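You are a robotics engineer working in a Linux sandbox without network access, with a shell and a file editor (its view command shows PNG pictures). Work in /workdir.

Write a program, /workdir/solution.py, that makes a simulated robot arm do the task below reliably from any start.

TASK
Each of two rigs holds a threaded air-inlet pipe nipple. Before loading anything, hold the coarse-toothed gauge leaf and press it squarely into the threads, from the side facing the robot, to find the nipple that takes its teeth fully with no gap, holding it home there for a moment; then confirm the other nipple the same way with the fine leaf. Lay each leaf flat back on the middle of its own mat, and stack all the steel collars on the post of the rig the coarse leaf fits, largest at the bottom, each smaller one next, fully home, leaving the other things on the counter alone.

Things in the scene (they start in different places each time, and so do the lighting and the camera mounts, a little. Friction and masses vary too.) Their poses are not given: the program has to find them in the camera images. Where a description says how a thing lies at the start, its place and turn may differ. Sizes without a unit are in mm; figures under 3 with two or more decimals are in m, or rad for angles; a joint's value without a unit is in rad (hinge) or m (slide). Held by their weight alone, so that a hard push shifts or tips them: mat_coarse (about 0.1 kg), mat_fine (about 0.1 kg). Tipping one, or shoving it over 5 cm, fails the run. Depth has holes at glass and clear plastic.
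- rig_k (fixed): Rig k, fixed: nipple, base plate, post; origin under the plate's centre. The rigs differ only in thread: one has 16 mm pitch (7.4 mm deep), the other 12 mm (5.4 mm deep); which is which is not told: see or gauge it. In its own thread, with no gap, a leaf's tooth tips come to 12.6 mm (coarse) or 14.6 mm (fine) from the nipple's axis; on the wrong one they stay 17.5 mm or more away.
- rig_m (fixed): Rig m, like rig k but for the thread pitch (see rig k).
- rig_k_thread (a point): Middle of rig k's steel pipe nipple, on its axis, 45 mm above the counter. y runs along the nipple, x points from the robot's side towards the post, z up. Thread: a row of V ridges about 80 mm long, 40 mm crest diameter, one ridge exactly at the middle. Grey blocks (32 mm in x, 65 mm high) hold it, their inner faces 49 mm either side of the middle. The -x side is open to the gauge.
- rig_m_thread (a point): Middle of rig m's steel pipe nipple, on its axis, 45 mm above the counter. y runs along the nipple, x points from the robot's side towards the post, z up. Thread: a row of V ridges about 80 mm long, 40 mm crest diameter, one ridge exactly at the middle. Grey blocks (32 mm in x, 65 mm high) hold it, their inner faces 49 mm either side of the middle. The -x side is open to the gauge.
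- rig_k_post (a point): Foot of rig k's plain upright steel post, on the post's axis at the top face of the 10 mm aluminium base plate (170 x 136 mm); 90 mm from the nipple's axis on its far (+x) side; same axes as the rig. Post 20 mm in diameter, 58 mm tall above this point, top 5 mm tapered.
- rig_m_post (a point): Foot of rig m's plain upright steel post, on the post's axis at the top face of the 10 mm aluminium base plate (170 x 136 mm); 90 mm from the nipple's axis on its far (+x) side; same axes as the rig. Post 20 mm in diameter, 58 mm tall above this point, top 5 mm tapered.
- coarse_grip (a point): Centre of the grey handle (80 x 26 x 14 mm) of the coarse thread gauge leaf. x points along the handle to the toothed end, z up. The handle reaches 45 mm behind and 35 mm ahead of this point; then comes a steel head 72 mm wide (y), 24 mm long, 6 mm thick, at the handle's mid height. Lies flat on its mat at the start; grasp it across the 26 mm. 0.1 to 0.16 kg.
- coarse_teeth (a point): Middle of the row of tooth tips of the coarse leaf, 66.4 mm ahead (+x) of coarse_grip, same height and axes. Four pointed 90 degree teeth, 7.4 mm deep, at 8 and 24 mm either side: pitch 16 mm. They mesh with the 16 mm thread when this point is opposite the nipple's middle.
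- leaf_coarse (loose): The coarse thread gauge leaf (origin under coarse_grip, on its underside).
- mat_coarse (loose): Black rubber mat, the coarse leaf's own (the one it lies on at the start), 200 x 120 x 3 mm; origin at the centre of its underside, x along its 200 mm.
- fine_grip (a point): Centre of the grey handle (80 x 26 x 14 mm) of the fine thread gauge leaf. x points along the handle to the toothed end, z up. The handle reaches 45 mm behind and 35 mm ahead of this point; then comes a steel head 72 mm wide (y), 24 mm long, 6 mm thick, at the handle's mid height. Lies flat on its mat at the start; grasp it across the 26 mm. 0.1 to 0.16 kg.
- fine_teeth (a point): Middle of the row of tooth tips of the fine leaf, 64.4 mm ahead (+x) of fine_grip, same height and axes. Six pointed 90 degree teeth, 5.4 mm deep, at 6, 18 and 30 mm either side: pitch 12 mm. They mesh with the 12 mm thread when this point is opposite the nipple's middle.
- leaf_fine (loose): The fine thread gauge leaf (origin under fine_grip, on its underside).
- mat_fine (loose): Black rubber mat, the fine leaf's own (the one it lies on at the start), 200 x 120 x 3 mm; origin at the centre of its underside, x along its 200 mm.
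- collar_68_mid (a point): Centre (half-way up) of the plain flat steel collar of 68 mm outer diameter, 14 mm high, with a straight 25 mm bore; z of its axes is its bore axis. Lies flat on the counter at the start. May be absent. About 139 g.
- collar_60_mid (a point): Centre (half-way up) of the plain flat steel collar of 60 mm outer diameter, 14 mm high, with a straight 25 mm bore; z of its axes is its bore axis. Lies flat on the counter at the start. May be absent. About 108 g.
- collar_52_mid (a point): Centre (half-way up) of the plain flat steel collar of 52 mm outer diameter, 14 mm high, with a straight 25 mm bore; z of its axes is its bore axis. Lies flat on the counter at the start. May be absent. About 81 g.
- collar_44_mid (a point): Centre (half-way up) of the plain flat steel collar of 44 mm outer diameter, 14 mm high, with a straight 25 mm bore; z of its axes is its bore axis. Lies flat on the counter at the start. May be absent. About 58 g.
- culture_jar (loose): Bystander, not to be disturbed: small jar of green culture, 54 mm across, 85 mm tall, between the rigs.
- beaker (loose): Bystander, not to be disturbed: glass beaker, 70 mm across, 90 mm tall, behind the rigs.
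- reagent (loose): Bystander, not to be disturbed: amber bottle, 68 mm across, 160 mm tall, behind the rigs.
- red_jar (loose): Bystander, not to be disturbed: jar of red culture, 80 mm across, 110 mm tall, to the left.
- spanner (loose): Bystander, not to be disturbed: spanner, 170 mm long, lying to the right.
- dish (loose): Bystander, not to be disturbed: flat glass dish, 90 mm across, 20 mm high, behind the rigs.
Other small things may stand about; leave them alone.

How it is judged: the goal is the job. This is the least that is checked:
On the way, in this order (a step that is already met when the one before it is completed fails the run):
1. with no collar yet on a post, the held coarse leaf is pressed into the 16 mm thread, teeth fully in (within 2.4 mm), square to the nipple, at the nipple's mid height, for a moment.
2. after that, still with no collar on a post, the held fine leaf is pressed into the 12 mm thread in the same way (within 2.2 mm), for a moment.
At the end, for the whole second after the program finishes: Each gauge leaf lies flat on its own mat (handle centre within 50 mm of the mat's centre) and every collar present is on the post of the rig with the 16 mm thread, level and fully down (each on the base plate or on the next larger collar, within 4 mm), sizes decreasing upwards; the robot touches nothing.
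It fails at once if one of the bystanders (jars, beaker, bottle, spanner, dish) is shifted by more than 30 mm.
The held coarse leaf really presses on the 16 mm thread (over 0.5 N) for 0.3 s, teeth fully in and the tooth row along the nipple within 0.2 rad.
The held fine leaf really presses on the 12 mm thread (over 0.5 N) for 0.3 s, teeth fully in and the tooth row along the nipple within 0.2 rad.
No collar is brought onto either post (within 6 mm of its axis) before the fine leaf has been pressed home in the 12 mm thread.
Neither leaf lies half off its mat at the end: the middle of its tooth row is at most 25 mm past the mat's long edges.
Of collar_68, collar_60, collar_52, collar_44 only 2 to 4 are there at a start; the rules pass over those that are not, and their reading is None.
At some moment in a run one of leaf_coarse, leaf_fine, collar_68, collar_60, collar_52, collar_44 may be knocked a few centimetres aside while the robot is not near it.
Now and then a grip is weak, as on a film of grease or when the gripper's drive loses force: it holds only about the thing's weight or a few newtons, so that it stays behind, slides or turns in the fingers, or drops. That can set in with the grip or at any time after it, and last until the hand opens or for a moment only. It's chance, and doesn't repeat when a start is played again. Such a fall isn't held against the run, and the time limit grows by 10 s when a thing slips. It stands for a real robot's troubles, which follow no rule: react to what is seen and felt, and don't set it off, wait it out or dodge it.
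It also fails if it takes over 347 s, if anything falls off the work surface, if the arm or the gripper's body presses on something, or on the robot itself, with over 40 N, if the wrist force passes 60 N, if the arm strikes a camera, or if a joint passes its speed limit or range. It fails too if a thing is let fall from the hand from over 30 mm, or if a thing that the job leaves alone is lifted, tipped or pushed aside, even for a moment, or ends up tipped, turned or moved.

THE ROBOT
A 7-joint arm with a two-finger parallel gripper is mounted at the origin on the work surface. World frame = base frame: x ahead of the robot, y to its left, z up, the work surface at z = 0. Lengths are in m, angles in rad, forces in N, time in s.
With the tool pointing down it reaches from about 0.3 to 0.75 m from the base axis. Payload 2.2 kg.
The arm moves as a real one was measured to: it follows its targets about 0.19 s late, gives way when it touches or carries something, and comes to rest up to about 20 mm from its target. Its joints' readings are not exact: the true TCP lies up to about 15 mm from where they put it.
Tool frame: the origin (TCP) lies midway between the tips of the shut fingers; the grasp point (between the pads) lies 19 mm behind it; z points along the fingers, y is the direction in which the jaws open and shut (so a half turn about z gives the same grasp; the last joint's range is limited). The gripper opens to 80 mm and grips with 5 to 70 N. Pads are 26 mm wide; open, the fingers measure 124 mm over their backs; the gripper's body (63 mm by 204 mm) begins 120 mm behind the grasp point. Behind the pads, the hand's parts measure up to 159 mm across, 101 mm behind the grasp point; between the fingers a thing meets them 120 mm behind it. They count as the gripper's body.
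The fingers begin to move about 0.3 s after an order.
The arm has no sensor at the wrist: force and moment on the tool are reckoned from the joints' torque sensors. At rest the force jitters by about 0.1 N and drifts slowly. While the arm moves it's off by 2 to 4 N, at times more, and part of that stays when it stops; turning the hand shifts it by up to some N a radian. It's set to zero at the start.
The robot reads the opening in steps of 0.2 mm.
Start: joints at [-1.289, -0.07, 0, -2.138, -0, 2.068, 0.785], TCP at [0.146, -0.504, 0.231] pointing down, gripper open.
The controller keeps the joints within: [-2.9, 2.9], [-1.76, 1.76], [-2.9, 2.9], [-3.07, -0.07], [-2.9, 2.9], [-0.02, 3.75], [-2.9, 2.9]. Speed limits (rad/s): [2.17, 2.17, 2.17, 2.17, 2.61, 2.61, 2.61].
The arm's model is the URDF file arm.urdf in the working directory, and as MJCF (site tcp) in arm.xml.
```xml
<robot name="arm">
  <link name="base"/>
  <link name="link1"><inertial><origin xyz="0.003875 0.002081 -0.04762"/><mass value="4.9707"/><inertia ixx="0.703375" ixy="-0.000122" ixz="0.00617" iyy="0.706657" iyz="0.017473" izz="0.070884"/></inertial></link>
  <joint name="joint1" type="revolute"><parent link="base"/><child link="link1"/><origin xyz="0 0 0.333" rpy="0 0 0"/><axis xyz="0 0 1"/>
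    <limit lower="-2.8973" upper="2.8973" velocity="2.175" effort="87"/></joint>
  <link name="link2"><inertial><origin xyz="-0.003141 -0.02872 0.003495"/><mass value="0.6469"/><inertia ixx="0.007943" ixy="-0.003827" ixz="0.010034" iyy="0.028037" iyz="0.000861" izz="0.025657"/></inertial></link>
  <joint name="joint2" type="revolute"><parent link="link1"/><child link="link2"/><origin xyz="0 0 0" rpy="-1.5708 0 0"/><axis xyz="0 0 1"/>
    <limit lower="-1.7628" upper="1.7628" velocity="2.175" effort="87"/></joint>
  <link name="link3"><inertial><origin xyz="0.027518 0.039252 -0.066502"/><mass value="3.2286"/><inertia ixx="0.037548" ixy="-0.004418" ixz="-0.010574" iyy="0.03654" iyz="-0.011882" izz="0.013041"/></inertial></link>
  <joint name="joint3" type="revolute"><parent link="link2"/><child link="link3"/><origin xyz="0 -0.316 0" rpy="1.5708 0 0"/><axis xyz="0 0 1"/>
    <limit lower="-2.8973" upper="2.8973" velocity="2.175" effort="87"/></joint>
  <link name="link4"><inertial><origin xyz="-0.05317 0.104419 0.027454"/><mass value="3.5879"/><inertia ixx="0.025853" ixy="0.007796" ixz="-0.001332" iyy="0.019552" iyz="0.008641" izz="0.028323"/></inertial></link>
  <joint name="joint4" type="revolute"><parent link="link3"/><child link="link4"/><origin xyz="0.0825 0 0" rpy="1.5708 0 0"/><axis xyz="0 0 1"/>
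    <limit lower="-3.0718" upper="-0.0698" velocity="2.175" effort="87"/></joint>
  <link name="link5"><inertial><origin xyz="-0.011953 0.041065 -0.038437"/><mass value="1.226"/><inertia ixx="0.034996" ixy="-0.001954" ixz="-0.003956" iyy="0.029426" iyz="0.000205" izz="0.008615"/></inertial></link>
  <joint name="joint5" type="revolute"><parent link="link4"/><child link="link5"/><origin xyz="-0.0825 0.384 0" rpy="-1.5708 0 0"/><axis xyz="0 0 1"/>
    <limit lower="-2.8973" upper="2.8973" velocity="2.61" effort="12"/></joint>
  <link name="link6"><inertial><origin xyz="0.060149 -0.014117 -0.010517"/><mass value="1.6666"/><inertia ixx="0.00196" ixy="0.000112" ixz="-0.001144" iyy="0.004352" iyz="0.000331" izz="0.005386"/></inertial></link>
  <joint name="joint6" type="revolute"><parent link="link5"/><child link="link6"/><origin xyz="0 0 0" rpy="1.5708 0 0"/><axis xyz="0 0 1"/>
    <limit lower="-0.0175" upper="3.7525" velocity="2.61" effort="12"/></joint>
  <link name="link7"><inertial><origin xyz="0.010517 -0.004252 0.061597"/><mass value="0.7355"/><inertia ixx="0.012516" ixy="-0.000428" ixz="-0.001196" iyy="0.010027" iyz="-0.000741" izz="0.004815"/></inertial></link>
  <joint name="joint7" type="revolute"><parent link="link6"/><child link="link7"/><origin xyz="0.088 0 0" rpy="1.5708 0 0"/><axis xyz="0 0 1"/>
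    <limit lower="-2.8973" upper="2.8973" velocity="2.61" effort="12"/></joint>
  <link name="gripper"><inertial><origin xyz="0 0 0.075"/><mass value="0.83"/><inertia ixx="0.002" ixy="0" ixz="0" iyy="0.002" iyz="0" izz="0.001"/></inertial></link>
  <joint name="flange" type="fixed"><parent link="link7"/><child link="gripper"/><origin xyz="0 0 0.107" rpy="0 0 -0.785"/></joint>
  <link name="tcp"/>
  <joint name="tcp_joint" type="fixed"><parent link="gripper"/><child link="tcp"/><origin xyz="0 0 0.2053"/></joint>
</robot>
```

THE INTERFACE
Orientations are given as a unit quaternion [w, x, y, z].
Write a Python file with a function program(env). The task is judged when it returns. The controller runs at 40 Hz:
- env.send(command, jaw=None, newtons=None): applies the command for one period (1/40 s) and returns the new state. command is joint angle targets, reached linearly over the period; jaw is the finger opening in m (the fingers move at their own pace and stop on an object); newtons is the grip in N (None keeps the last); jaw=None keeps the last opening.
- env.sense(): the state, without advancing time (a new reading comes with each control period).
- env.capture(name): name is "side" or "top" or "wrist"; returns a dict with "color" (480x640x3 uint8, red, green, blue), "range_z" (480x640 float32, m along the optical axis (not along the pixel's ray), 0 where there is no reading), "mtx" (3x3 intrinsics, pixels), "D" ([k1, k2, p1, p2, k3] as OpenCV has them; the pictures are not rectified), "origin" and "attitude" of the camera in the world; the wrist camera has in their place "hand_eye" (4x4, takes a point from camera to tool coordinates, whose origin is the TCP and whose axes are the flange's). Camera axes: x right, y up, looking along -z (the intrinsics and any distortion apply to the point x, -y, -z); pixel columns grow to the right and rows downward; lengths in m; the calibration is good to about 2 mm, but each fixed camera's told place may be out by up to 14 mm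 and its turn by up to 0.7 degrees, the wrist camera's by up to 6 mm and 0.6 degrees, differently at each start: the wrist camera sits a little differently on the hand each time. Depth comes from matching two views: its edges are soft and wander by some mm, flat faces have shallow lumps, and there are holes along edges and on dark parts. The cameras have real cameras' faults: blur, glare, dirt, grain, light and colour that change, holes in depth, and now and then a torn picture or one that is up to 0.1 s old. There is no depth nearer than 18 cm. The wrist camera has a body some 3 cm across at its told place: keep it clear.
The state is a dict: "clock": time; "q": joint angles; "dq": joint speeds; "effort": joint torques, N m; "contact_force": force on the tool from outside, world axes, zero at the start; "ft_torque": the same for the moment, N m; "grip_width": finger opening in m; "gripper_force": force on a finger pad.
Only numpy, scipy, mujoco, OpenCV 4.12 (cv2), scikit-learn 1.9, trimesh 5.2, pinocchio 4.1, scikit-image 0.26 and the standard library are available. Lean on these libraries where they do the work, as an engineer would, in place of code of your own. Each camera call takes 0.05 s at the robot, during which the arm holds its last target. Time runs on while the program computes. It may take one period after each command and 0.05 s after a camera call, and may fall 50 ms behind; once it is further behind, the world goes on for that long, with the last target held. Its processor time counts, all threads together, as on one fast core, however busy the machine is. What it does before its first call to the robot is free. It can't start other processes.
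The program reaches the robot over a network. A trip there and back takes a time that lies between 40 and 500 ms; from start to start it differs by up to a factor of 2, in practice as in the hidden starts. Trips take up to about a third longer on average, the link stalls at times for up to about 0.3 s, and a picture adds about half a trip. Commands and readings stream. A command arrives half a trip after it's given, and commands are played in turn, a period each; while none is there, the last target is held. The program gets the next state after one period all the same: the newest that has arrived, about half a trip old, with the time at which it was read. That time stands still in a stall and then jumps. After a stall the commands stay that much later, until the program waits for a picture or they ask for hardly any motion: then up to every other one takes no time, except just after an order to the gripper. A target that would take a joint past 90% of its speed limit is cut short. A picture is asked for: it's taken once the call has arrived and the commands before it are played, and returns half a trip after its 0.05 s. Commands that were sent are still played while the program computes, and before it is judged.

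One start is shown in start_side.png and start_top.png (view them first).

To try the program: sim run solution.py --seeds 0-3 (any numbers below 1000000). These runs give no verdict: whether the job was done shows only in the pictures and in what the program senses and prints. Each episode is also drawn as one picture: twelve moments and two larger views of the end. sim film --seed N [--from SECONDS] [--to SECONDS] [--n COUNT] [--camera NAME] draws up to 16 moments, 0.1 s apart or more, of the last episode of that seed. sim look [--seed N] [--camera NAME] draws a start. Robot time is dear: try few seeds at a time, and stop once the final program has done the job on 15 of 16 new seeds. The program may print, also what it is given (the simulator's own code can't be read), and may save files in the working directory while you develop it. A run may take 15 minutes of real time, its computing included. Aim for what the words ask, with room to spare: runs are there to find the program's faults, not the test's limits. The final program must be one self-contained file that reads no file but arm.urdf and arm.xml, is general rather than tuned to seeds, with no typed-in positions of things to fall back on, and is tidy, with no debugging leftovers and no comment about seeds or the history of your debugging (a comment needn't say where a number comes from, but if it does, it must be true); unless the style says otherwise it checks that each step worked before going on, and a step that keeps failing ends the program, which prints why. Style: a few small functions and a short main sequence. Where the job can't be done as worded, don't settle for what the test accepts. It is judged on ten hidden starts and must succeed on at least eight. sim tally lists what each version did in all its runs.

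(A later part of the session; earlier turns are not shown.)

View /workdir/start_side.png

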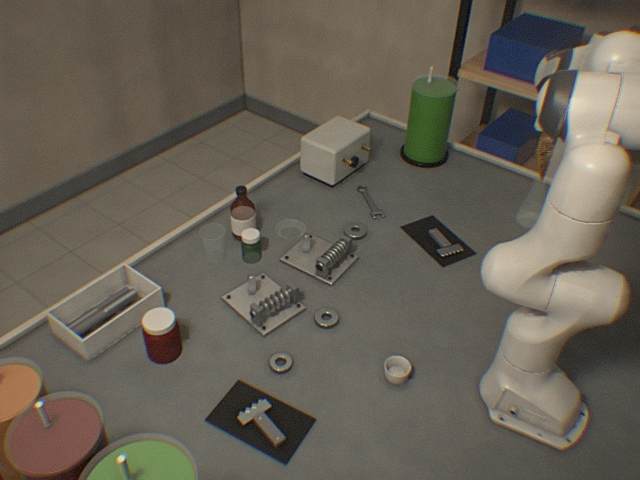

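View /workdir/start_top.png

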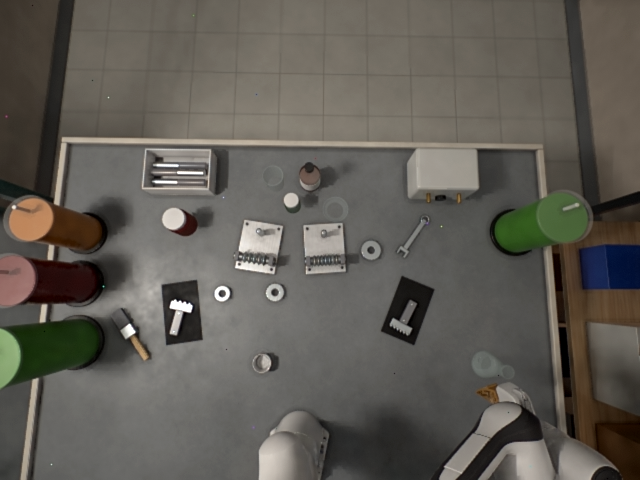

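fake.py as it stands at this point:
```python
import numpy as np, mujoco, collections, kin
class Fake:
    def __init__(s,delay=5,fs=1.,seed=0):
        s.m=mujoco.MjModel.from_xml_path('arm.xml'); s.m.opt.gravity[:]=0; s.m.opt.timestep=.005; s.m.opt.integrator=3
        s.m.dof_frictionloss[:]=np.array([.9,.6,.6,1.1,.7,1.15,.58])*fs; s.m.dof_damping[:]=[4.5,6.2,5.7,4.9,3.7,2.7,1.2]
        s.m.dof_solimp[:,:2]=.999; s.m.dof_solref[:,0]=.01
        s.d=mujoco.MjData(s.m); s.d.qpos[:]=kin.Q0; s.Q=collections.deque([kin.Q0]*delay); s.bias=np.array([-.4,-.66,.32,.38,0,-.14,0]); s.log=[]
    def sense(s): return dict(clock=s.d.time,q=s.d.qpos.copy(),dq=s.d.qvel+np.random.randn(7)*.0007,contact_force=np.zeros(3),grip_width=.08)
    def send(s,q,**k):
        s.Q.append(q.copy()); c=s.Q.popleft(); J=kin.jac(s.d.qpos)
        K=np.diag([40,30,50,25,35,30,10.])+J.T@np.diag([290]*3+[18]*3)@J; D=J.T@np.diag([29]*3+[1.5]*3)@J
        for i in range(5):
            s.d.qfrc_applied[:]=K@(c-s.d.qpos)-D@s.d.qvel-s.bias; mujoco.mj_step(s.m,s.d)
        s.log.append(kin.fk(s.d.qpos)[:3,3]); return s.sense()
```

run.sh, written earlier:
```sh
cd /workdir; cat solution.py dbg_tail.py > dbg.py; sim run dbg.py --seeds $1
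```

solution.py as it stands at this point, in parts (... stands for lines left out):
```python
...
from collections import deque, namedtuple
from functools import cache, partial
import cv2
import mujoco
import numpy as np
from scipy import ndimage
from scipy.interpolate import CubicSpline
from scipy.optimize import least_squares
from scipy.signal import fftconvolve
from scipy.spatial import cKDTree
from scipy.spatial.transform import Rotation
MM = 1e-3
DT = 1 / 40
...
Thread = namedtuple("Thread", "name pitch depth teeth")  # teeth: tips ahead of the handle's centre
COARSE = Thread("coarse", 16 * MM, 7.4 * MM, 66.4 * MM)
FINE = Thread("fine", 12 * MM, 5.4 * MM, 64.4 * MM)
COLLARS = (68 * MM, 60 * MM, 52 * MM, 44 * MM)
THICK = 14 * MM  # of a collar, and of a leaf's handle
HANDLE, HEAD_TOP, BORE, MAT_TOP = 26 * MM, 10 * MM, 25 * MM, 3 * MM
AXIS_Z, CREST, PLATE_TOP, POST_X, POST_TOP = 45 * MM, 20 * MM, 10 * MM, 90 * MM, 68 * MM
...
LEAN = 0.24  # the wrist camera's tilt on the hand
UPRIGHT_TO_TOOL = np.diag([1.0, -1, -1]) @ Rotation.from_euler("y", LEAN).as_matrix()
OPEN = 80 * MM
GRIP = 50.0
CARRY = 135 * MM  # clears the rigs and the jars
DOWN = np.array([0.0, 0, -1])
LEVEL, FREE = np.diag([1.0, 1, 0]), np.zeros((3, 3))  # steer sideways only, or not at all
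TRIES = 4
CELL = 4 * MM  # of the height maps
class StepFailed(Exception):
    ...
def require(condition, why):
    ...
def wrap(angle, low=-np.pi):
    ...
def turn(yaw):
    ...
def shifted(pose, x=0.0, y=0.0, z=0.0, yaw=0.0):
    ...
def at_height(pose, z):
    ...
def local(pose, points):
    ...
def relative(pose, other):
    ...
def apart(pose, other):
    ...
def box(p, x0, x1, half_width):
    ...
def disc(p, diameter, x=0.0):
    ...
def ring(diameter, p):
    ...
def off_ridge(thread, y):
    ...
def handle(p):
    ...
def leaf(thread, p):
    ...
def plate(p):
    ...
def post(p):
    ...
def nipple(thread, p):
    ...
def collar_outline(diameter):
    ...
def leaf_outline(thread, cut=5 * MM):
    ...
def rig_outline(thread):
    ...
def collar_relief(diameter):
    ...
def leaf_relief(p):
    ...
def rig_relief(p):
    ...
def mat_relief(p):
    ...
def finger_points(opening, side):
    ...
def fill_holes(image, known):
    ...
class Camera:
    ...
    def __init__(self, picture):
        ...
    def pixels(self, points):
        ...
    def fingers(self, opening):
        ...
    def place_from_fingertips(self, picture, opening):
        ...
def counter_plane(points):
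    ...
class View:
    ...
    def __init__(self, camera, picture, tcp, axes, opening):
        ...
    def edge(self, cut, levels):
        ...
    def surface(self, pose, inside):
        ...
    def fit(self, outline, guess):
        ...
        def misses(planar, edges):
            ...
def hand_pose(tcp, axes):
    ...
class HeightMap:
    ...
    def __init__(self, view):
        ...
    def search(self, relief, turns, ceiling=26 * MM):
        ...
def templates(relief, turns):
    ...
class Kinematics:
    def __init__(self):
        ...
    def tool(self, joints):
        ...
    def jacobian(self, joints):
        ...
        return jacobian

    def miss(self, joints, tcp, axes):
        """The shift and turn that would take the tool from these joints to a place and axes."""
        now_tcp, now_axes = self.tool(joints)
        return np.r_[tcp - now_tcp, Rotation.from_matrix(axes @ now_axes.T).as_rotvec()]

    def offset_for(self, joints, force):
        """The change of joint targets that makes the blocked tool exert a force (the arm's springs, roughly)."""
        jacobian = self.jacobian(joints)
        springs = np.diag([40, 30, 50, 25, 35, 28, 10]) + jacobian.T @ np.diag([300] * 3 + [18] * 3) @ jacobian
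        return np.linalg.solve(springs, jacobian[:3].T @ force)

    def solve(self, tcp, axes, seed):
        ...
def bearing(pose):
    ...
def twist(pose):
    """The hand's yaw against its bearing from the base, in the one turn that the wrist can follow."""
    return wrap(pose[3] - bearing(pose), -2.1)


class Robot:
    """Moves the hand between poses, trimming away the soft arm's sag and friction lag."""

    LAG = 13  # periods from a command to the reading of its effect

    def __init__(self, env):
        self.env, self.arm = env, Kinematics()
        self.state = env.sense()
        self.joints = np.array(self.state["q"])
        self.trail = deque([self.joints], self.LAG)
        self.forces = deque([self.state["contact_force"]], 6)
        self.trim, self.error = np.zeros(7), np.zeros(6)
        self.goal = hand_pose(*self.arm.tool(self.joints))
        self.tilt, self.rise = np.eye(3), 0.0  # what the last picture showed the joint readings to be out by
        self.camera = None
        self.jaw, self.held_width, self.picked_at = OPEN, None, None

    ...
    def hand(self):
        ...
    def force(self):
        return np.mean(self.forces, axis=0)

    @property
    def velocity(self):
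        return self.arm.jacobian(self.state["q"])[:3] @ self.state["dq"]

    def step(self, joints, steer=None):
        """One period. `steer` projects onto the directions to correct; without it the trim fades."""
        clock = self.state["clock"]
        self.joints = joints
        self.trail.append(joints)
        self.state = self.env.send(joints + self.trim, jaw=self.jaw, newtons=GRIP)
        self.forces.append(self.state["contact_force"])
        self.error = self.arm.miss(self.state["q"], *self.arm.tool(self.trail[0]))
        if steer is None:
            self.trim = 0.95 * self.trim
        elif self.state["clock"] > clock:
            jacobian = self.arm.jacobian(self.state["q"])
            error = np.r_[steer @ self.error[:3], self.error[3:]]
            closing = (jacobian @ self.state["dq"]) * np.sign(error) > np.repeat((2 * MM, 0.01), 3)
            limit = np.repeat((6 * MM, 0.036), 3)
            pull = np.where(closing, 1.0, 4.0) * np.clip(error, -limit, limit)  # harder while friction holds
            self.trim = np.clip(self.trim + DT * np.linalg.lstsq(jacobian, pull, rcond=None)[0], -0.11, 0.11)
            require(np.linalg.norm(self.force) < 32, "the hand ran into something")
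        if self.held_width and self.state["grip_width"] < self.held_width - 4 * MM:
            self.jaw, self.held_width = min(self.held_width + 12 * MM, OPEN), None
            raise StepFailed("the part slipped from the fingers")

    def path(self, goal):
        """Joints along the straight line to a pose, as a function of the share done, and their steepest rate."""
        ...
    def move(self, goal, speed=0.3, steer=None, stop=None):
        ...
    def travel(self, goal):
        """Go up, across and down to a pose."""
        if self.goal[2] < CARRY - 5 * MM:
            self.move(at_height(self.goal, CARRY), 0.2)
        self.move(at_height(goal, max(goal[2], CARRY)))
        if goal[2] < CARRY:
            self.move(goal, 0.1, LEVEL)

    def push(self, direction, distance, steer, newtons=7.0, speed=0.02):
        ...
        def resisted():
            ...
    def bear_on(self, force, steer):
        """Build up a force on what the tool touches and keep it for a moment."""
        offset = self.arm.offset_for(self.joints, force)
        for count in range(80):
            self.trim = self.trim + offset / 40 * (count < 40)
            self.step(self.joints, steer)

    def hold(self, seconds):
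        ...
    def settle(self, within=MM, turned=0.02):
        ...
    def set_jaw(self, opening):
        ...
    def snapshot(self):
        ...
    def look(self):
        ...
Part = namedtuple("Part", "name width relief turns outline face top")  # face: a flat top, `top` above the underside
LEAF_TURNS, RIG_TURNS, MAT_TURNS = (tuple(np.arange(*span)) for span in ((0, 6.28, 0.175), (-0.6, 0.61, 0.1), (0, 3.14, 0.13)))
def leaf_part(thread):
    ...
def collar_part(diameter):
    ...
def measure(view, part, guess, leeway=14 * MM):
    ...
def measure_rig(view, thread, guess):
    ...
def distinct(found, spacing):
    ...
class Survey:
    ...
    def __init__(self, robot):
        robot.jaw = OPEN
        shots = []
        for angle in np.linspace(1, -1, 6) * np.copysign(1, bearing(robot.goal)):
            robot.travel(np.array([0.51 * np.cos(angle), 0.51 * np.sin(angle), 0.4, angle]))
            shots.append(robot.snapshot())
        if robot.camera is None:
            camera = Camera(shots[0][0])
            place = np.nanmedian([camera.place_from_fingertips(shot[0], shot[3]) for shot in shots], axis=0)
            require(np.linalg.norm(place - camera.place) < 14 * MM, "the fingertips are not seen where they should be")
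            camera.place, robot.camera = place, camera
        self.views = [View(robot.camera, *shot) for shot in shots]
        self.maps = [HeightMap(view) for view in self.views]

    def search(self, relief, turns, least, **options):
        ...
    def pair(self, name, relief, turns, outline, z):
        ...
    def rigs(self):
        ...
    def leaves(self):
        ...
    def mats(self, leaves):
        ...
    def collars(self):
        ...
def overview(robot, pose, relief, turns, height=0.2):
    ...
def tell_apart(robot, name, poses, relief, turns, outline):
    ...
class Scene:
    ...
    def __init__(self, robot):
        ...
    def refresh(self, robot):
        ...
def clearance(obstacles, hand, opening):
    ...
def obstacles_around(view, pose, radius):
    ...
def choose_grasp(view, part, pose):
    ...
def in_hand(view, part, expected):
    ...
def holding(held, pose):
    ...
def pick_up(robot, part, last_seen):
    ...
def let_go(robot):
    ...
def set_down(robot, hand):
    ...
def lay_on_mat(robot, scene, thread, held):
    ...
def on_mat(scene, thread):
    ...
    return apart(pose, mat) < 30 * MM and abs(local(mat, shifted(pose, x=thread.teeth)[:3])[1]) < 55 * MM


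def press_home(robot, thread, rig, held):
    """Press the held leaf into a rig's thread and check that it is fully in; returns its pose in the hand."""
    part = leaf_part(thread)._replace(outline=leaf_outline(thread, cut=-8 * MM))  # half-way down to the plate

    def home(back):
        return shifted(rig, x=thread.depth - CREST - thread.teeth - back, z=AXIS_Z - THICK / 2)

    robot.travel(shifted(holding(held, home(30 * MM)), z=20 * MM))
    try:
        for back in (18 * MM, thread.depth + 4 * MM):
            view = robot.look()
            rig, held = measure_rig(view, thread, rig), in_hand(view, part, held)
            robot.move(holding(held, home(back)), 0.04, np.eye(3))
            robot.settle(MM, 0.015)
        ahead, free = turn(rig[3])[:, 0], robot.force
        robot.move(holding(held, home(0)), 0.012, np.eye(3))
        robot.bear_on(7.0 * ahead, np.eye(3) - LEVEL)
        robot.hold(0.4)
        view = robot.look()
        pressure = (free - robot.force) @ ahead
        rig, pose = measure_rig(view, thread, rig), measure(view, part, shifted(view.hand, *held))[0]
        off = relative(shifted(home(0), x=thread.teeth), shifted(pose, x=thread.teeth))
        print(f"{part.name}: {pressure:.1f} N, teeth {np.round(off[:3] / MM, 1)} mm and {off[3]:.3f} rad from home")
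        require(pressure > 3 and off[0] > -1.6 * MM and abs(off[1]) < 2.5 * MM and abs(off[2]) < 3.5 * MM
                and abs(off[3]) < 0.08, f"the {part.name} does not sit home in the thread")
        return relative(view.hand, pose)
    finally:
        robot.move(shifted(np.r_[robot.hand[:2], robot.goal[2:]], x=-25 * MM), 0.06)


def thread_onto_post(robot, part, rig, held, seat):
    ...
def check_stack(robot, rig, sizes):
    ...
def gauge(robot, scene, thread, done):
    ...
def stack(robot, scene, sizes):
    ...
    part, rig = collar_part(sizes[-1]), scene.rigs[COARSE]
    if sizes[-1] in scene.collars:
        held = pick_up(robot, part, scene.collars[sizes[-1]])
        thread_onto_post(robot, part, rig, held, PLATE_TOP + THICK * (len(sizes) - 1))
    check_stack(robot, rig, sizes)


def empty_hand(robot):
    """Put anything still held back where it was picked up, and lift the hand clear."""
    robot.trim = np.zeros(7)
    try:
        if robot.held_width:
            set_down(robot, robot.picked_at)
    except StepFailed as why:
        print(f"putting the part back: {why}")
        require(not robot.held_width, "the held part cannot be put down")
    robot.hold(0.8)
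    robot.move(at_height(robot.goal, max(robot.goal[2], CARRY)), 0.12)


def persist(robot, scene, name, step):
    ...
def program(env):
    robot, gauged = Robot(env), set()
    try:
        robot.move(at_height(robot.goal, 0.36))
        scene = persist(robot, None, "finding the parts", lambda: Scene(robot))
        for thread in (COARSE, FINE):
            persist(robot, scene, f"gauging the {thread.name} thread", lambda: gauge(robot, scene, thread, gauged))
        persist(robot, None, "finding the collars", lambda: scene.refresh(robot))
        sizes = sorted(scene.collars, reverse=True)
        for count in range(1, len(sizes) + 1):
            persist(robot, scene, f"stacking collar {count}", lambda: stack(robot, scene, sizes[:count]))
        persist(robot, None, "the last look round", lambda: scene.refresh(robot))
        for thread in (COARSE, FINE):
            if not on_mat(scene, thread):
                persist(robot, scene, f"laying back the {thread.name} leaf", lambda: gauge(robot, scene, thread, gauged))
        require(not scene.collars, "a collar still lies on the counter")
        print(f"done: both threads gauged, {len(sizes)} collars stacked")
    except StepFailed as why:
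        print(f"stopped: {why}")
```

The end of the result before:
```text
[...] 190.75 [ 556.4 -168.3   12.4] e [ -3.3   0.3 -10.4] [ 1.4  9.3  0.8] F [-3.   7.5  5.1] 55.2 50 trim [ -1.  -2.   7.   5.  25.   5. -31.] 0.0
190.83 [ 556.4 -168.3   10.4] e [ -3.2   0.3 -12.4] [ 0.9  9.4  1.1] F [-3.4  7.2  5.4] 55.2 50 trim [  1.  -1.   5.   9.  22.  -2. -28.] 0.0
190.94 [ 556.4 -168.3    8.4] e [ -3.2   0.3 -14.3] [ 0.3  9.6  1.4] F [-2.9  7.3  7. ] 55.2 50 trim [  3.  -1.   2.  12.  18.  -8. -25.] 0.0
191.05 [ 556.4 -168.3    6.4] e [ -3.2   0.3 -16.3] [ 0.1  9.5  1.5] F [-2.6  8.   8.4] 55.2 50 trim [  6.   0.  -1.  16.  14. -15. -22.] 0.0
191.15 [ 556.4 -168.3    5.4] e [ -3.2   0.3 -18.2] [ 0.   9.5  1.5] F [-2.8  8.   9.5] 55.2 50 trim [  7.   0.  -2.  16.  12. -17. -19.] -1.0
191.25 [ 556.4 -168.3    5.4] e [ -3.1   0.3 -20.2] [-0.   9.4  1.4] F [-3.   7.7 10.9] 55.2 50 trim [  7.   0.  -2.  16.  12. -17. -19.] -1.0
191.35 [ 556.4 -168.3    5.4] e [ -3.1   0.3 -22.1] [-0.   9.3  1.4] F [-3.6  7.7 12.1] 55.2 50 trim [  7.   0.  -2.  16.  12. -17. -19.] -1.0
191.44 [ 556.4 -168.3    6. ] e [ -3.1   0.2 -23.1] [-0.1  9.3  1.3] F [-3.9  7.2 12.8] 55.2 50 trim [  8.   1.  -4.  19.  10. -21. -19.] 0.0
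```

```bash
cd /workdir; cat > t7.py <<'E'
import fake,sys
from multiprocessing import Pool
from solution import *
np.set_printoptions(precision=2,suppress=True,linewidth=170)
F=np.array([.8,.6,.6,1.1,.7,1.1,.55])
class R2(Robot):
    sg=np.zeros(7)
    def step(self,joints,steer=None):
        G1,G2,FF,TH,RATE=self.P
        want=(joints-self.joints)/DT
        self.joints=joints; self.trail.append(joints)
        J=self.arm.jacobian(self.state['q']); K=np.diag([40,30,50,25,35,28,10.])+J.T@np.diag([300]*3+[18]*3)@J
        if steer is None: self.trim=self.trim*.95
        else:
            e=np.r_[steer@self.error[:3],self.error[3:]]
            lim=np.repeat((.006,.036),3); mv=abs(J@self.state['dq'])>np.repeat((.002,.01),3)
            pull=np.linalg.lstsq(J,np.where(mv,G1,G2)*np.clip(e,-lim,lim))[0]
            self.trim=self.trim+DT*pull; want=want+np.linalg.lstsq(J,e)[0]*2
        self.sg=np.clip(self.sg+np.clip(want/TH,-1,1)**3*RATE,-1,1)
        self.state=self.env.send(joints+self.trim+FF*np.linalg.solve(K,F*self.sg))
        self.error=self.arm.miss(self.state['q'],*self.arm.tool(self.trail[0]))
    def hold(self,s):
        for _ in range(round(s/DT)): t=self.trim; self.step(self.joints); self.trim=t
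def trial(P,delay,fs):
    rng=np.random.default_rng(0); e=fake.Fake(delay,fs); r=(R2 if P else Robot)(e); r.P=P; out=[]
    for k in range(7):
        p=np.r_[rng.uniform(.38,.68),rng.uniform(-.2,.2),.135,rng.uniform(-.3,.3)]
        r.move(p); p[2]=.085; r.move(p,.1,LEVEL); r.hold(.4)
        def st():
            t=e.d.time
            try: r.settle()
            except StepFailed: pass
            t=e.d.time-t; r.hold(.5); return t,np.abs(r.error[:3]).max()*1000
        p[2]-=.012; p[:2]+=rng.normal(size=2)*.002; r.move(p,.04,np.eye(3)); a=st()
        n=len(e.log); q=p.copy(); q[2]-=.02; r.move(q,.02,LEVEL,lambda:False); r.hold(.3)
        v=np.abs(np.array(e.log[n:])[:,:2]-p[:2]).max()*1000
        r.settle(.003); n=len(e.log); r.move(shifted(q,x=.025),.012,np.eye(3),lambda:False); E=np.array([local(q,x) for x in e.log[n:]])
        out.append([*a,v,abs(E[:,1]).max()*1e3,abs(E[:,2]).max()*1e3,abs(E[-15:,1:]).max()*1e3,abs(r.error[0])*1e3])
    return np.array(out)
def job(P):
    try: o=np.vstack([trial(P,d,f) for d,f in((5,1.15),(8,1.3),(6,.9))]); return f'{P} {o.mean(0)} {o.max(0)}'
    except StepFailed as w: return f'{P} {w}'
print('settle t, err, vert dev, horiz y, z, end yz, end x')
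print('\n'.join(Pool(4).map(job,[None,(1.5,4,0,.01,.2),(1.5,3,.7,.01,.2),(1.2,2,.7,.01,.2),(1.2,2,.7,.005,.2),(1.2,2,.7,.005,.1),(1.2,2,.9,.005,.1),(1.2,2,.9,.01,.3),(1.2,1.2,.9,.005,.2),(1.2,3,.5,.005,.2),(.8,2,.8,.003,.15),(1.2,2,.8,.02,.4)])))
E
export OMP_NUM_THREADS=1 OPENBLAS_NUM_THREADS=1; time python t7.py
```

```text
settle t, err, vert dev, horiz y, z, end yz, end x
None [1.82 0.48 2.06 1.29 2.15 1.71 0.66] [3.4  1.11 5.19 2.2  3.53 3.3  1.51]
(1.5, 4, 0, 0.01, 0.2) [2.05 0.58 2.39 1.7  2.66 2.62 0.74] [4.   1.44 4.86 3.95 4.   4.   2.15]
(1.5, 3, 0.7, 0.01, 0.2) [1.37 0.61 1.13 1.09 1.71 0.95 0.26] [2.25 0.97 2.38 2.25 3.19 2.33 1.1 ]
(1.2, 2, 0.7, 0.01, 0.2) [1.23 0.53 0.93 0.98 1.3  0.99 0.21] [2.3  0.92 1.99 1.64 2.33 1.96 0.75]
(1.2, 2, 0.7, 0.005, 0.2) [1.18 0.55 0.87 0.9  1.22 0.94 0.21] [1.98 0.93 1.56 1.6  1.99 1.99 0.77]
(1.2, 2, 0.7, 0.005, 0.1) [1.12 0.44 0.87 0.99 1.44 1.04 0.25] [2.   0.92 1.98 1.8  2.3  2.02 0.83]
(1.2, 2, 0.9, 0.005, 0.1) [1.16 0.46 0.94 0.75 1.43 0.55 0.12] [2.1  1.05 1.89 1.51 2.59 1.05 0.34]
(1.2, 2, 0.9, 0.01, 0.3) [1.24 0.59 0.91 0.84 1.25 0.53 0.1 ] [2.4  1.22 2.14 1.73 2.43 1.73 0.6 ]
(1.2, 1.2, 0.9, 0.005, 0.2) [1.15 0.57 0.81 0.79 1.02 0.62 0.09] [2.03 0.87 1.38 1.95 1.59 1.55 0.34]
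(1.2, 3, 0.5, 0.005, 0.2) [1.29 0.52 1.12 1.15 1.75 1.55 0.42] [2.63 1.06 2.11 2.71 2.78 2.78 1.44]
(0.8, 2, 0.8, 0.003, 0.15) [1.14 0.48 0.81 0.82 1.11 0.72 0.15] [1.98 0.99 1.72 2.26 1.68 1.86 1.09]
(1.2, 2, 0.8, 0.02, 0.4) [1.42 0.57 0.95 1.12 1.43 0.93 0.16] [3.2  0.98 2.18 2.58 2.99 2.26 0.58]

real	0m12.006s
user	0m42.696s
sys	0m0.175s
```

```bash
cd /workdir; python - <<'E'
s=open('solution.py').read()
def rep(a,b,n=1):
    global s
    assert s.count(a)>=1,a
    s=s.replace(a,b)
def between(a,b,new):
    global s
    i=s.index(a); j=s.index(b,i); s=s[:i]+new+s[j:]
between('    def offset_for','    def solve','''    def offset_for(self, jacobian, torques):
        """The change of joint targets that yields these torques, by a rough model of the arm's springs."""
        springs = np.diag([40, 30, 50, 25, 35, 28, 10]) + jacobian.T @ np.diag([300] * 3 + [18] * 3) @ jacobian
        return np.linalg.solve(springs, torques)

''')
rep('''reading of its effect
''','''reading of its effect
    FRICTION = np.array([0.68, 0.5, 0.5, 0.93, 0.6, 0.93, 0.47])  # N m, a little under the joints' own
''')
rep("self.trim, self.error = np.zeros(7), np.zeros(6)","self.trim, self.sliding, self.error = np.zeros(7), np.zeros(7), np.zeros(6)")
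between('    def step(self','        if self.held_width and','''    def step(self, joints, steer=None):
        """One period. `steer` projects onto the directions to correct; without it the trim fades."""
        jacobian, wanted = self.arm.jacobian(self.state["q"]), (joints - self.joints) / DT
        if steer is None:
            self.trim = 0.95 * self.trim
        else:
            error = np.r_[np.clip(steer @ self.error[:3], -6 * MM, 6 * MM), self.error[3:]]
            correction = np.linalg.lstsq(jacobian, error, rcond=None)[0]
            self.trim = np.clip(self.trim + 1.4 * DT * correction, -0.09, 0.09)
            wanted = wanted + 2 * correction
        self.sliding = np.clip(self.sliding + 0.2 * np.clip(wanted / 0.005, -1, 1) ** 3, -1, 1)
        target = joints + self.trim + self.arm.offset_for(jacobian, self.FRICTION * self.sliding)
        self.state = self.env.send(np.clip(target, self.arm.low - 0.08, self.arm.high + 0.08), jaw=self.jaw, newtons=GRIP)
        self.joints = joints
        self.trail.append(joints)
        self.forces.append(self.state["contact_force"])
        self.error = self.arm.miss(self.state["q"], *self.arm.tool(self.trail[0]))
        require(steer is None or np.linalg.norm(self.force) < 30, "the hand ran into something")
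''')
rep("        offset = self.arm.offset_for(self.joints, force)\n","        jacobian = self.arm.jacobian(self.joints)\n        offset = self.arm.offset_for(jacobian, jacobian[:3].T @ force)\n")
rep('''        if self.goal[2] < CARRY - 5 * MM:
            self.move(at_height(self.goal, CARRY), 0.2)
        self.move(at_height(goal, max(goal[2], CARRY)))
        if goal[2] < CARRY:
''','''        if apart(goal, self.goal) > 15 * MM or abs(wrap(goal[3] - self.goal[3])) > 0.2:
            if self.goal[2] < CARRY - 5 * MM:
                self.move(at_height(self.goal, CARRY), 0.2)
            self.move(at_height(goal, max(goal[2], CARRY)))
        if np.linalg.norm(goal[:3] - self.goal[:3]) > MM:
''')
between("    robot.travel(shifted(holding(held, home(30","        robot.hold(0.4)",'''    robot.travel(shifted(holding(held, home(30 * MM)), z=15 * MM))
    try:
        for back in (24 * MM, 0):
            view = robot.look()
            rig, held = measure_rig(view, thread, rig), in_hand(view, part, held)
            robot.move(holding(held, home(back + 20 * MM * (back == 0))), 0.03, np.eye(3))
            robot.settle(1.5 * MM, 0.015)
        ahead, free = turn(rig[3])[:, 0], robot.force
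        robot.move(holding(held, home(0)), 0.01, np.eye(3))
        robot.bear_on(8.0 * ahead, np.eye(3) - LEVEL)
''')
rep("for back in (24 * MM, 0):","for back in (25 * MM, 18 * MM):")
rep("home(back + 20 * MM * (back == 0))","home(back)")
rep("np.linspace(1, -1, 6)","np.linspace(1, -1, 7)")
rep("0.51 * np.cos(angle), 0.51 * np.sin(angle)","0.5 * np.cos(angle), 0.5 * np.sin(angle)")
rep('''def empty_hand''','''def count_collars(robot, scene):
    """The collars' diameters, largest first, once two looks round agree on them."""
    before = set(scene.collars)
    scene.refresh(robot)
    require(len(before) >= 2 and before == set(scene.collars), "the collars seen differ between two looks")
    return sorted(before, reverse=True)


def empty_hand''')
rep('''        persist(robot, None, "finding the collars", lambda: scene.refresh(robot))
        sizes = sorted(scene.collars, reverse=True)
''','''        sizes = persist(robot, None, "counting the collars", lambda: count_collars(robot, scene))
''')
open('solution.py','w').write(s)
E
cat > lg.sh <<'E'
grep -v -e ' fit ' -e distinct -e ' measure ' -e ' pic ' d/$1/log | cut -c1-170
E
time bash run.sh 2-5
```

```text
seed 2: ran (173.93 s, 6.35 s of it while the program computed)
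  peaks (forces smoothed over 0.04 s; joint_speed as a share of its limit): {'wrist_N': 13.36, 'joint_speed': 0.64}
  printed:
    TAG 2264319
    coarse leaf: 7.5 N, teeth [ 0.6 -0.  -0.6] mm and -0.002 rad from home
    fine leaf: 6.4 N, teeth [0.5 0.3 0.1] mm and 0.001 rad from home
    done: both threads gauged, 2 collars stacked
seed 3: ran (230.67 s, 7.22 s of it while the program computed)
  peaks (forces smoothed over 0.04 s; joint_speed as a share of its limit): {'wrist_N': 13.45, 'joint_speed': 0.63}
  printed:
    TAG 2264319
    coarse leaf: 5.9 N, teeth [ 0.6  0.5 -1.2] mm and 0.001 rad from home
    fine leaf: 4.9 N, teeth [ 0.5 -0.3 -1.7] mm and 0.000 rad from home
    done: both threads gauged, 4 collars stacked
seed 4: ran (275.71 s, 9.86 s of it while the program computed)
  peaks (forces smoothed over 0.04 s; joint_speed as a share of its limit): {'wrist_N': 10.88, 'joint_speed': 0.6}
  printed:
    TAG 2264319
    coarse leaf: 4.8 N, teeth [ 0.5  0.2 -3.9] mm and -0.006 rad from home
    gauging the coarse thread, try 1: the coarse leaf does not sit home in the thread
    coarse leaf: 3.8 N, teeth [ 0.6  0.  -2.8] mm and -0.007 rad from home
    fine leaf: 6.0 N, teeth [ 0.  -0.4 -1.5] mm and -0.002 rad from home
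    stacking collar 1, try 1: the fingers did not close on the 68 mm collar
    stacking collar 1, try 2: the fingers did not close on the 68 mm collar
    stacking collar 1, try 3: the fingers did not close on the 68 mm collar
    stacking collar 1, try 4: the fingers did not close on the 68 mm collar
    stopped: stacking collar 1 failed 4 times
seed 5: ran (209.02 s, 6.22 s of it while the program computed)
  peaks (forces smoothed over 0.04 s; joint_speed as a share of its limit): {'wrist_N': 13.62, 'joint_speed': 0.61}
  printed:
    TAG 2264322
    coarse leaf: 5.4 N, teeth [ 0.4  0.4 -2. ] mm and -0.013 rad from home
    fine leaf: 3.7 N, teeth [ 0.6  0.  -1.1] mm and 0.001 rad from home
    done: both threads gauged, 2 collars stacked
seed 2 drawn, picture: /workdir/pics/film_16_2.png
seed 3 drawn, picture: /workdir/pics/film_16_3.png
seed 4 drawn, picture: /workdir/pics/film_16_4.png
seed 5 drawn, picture: /workdir/pics/film_16_5.png
4 run

real	7m19.695s
user	0m0.034s
sys	0m0.016s
```

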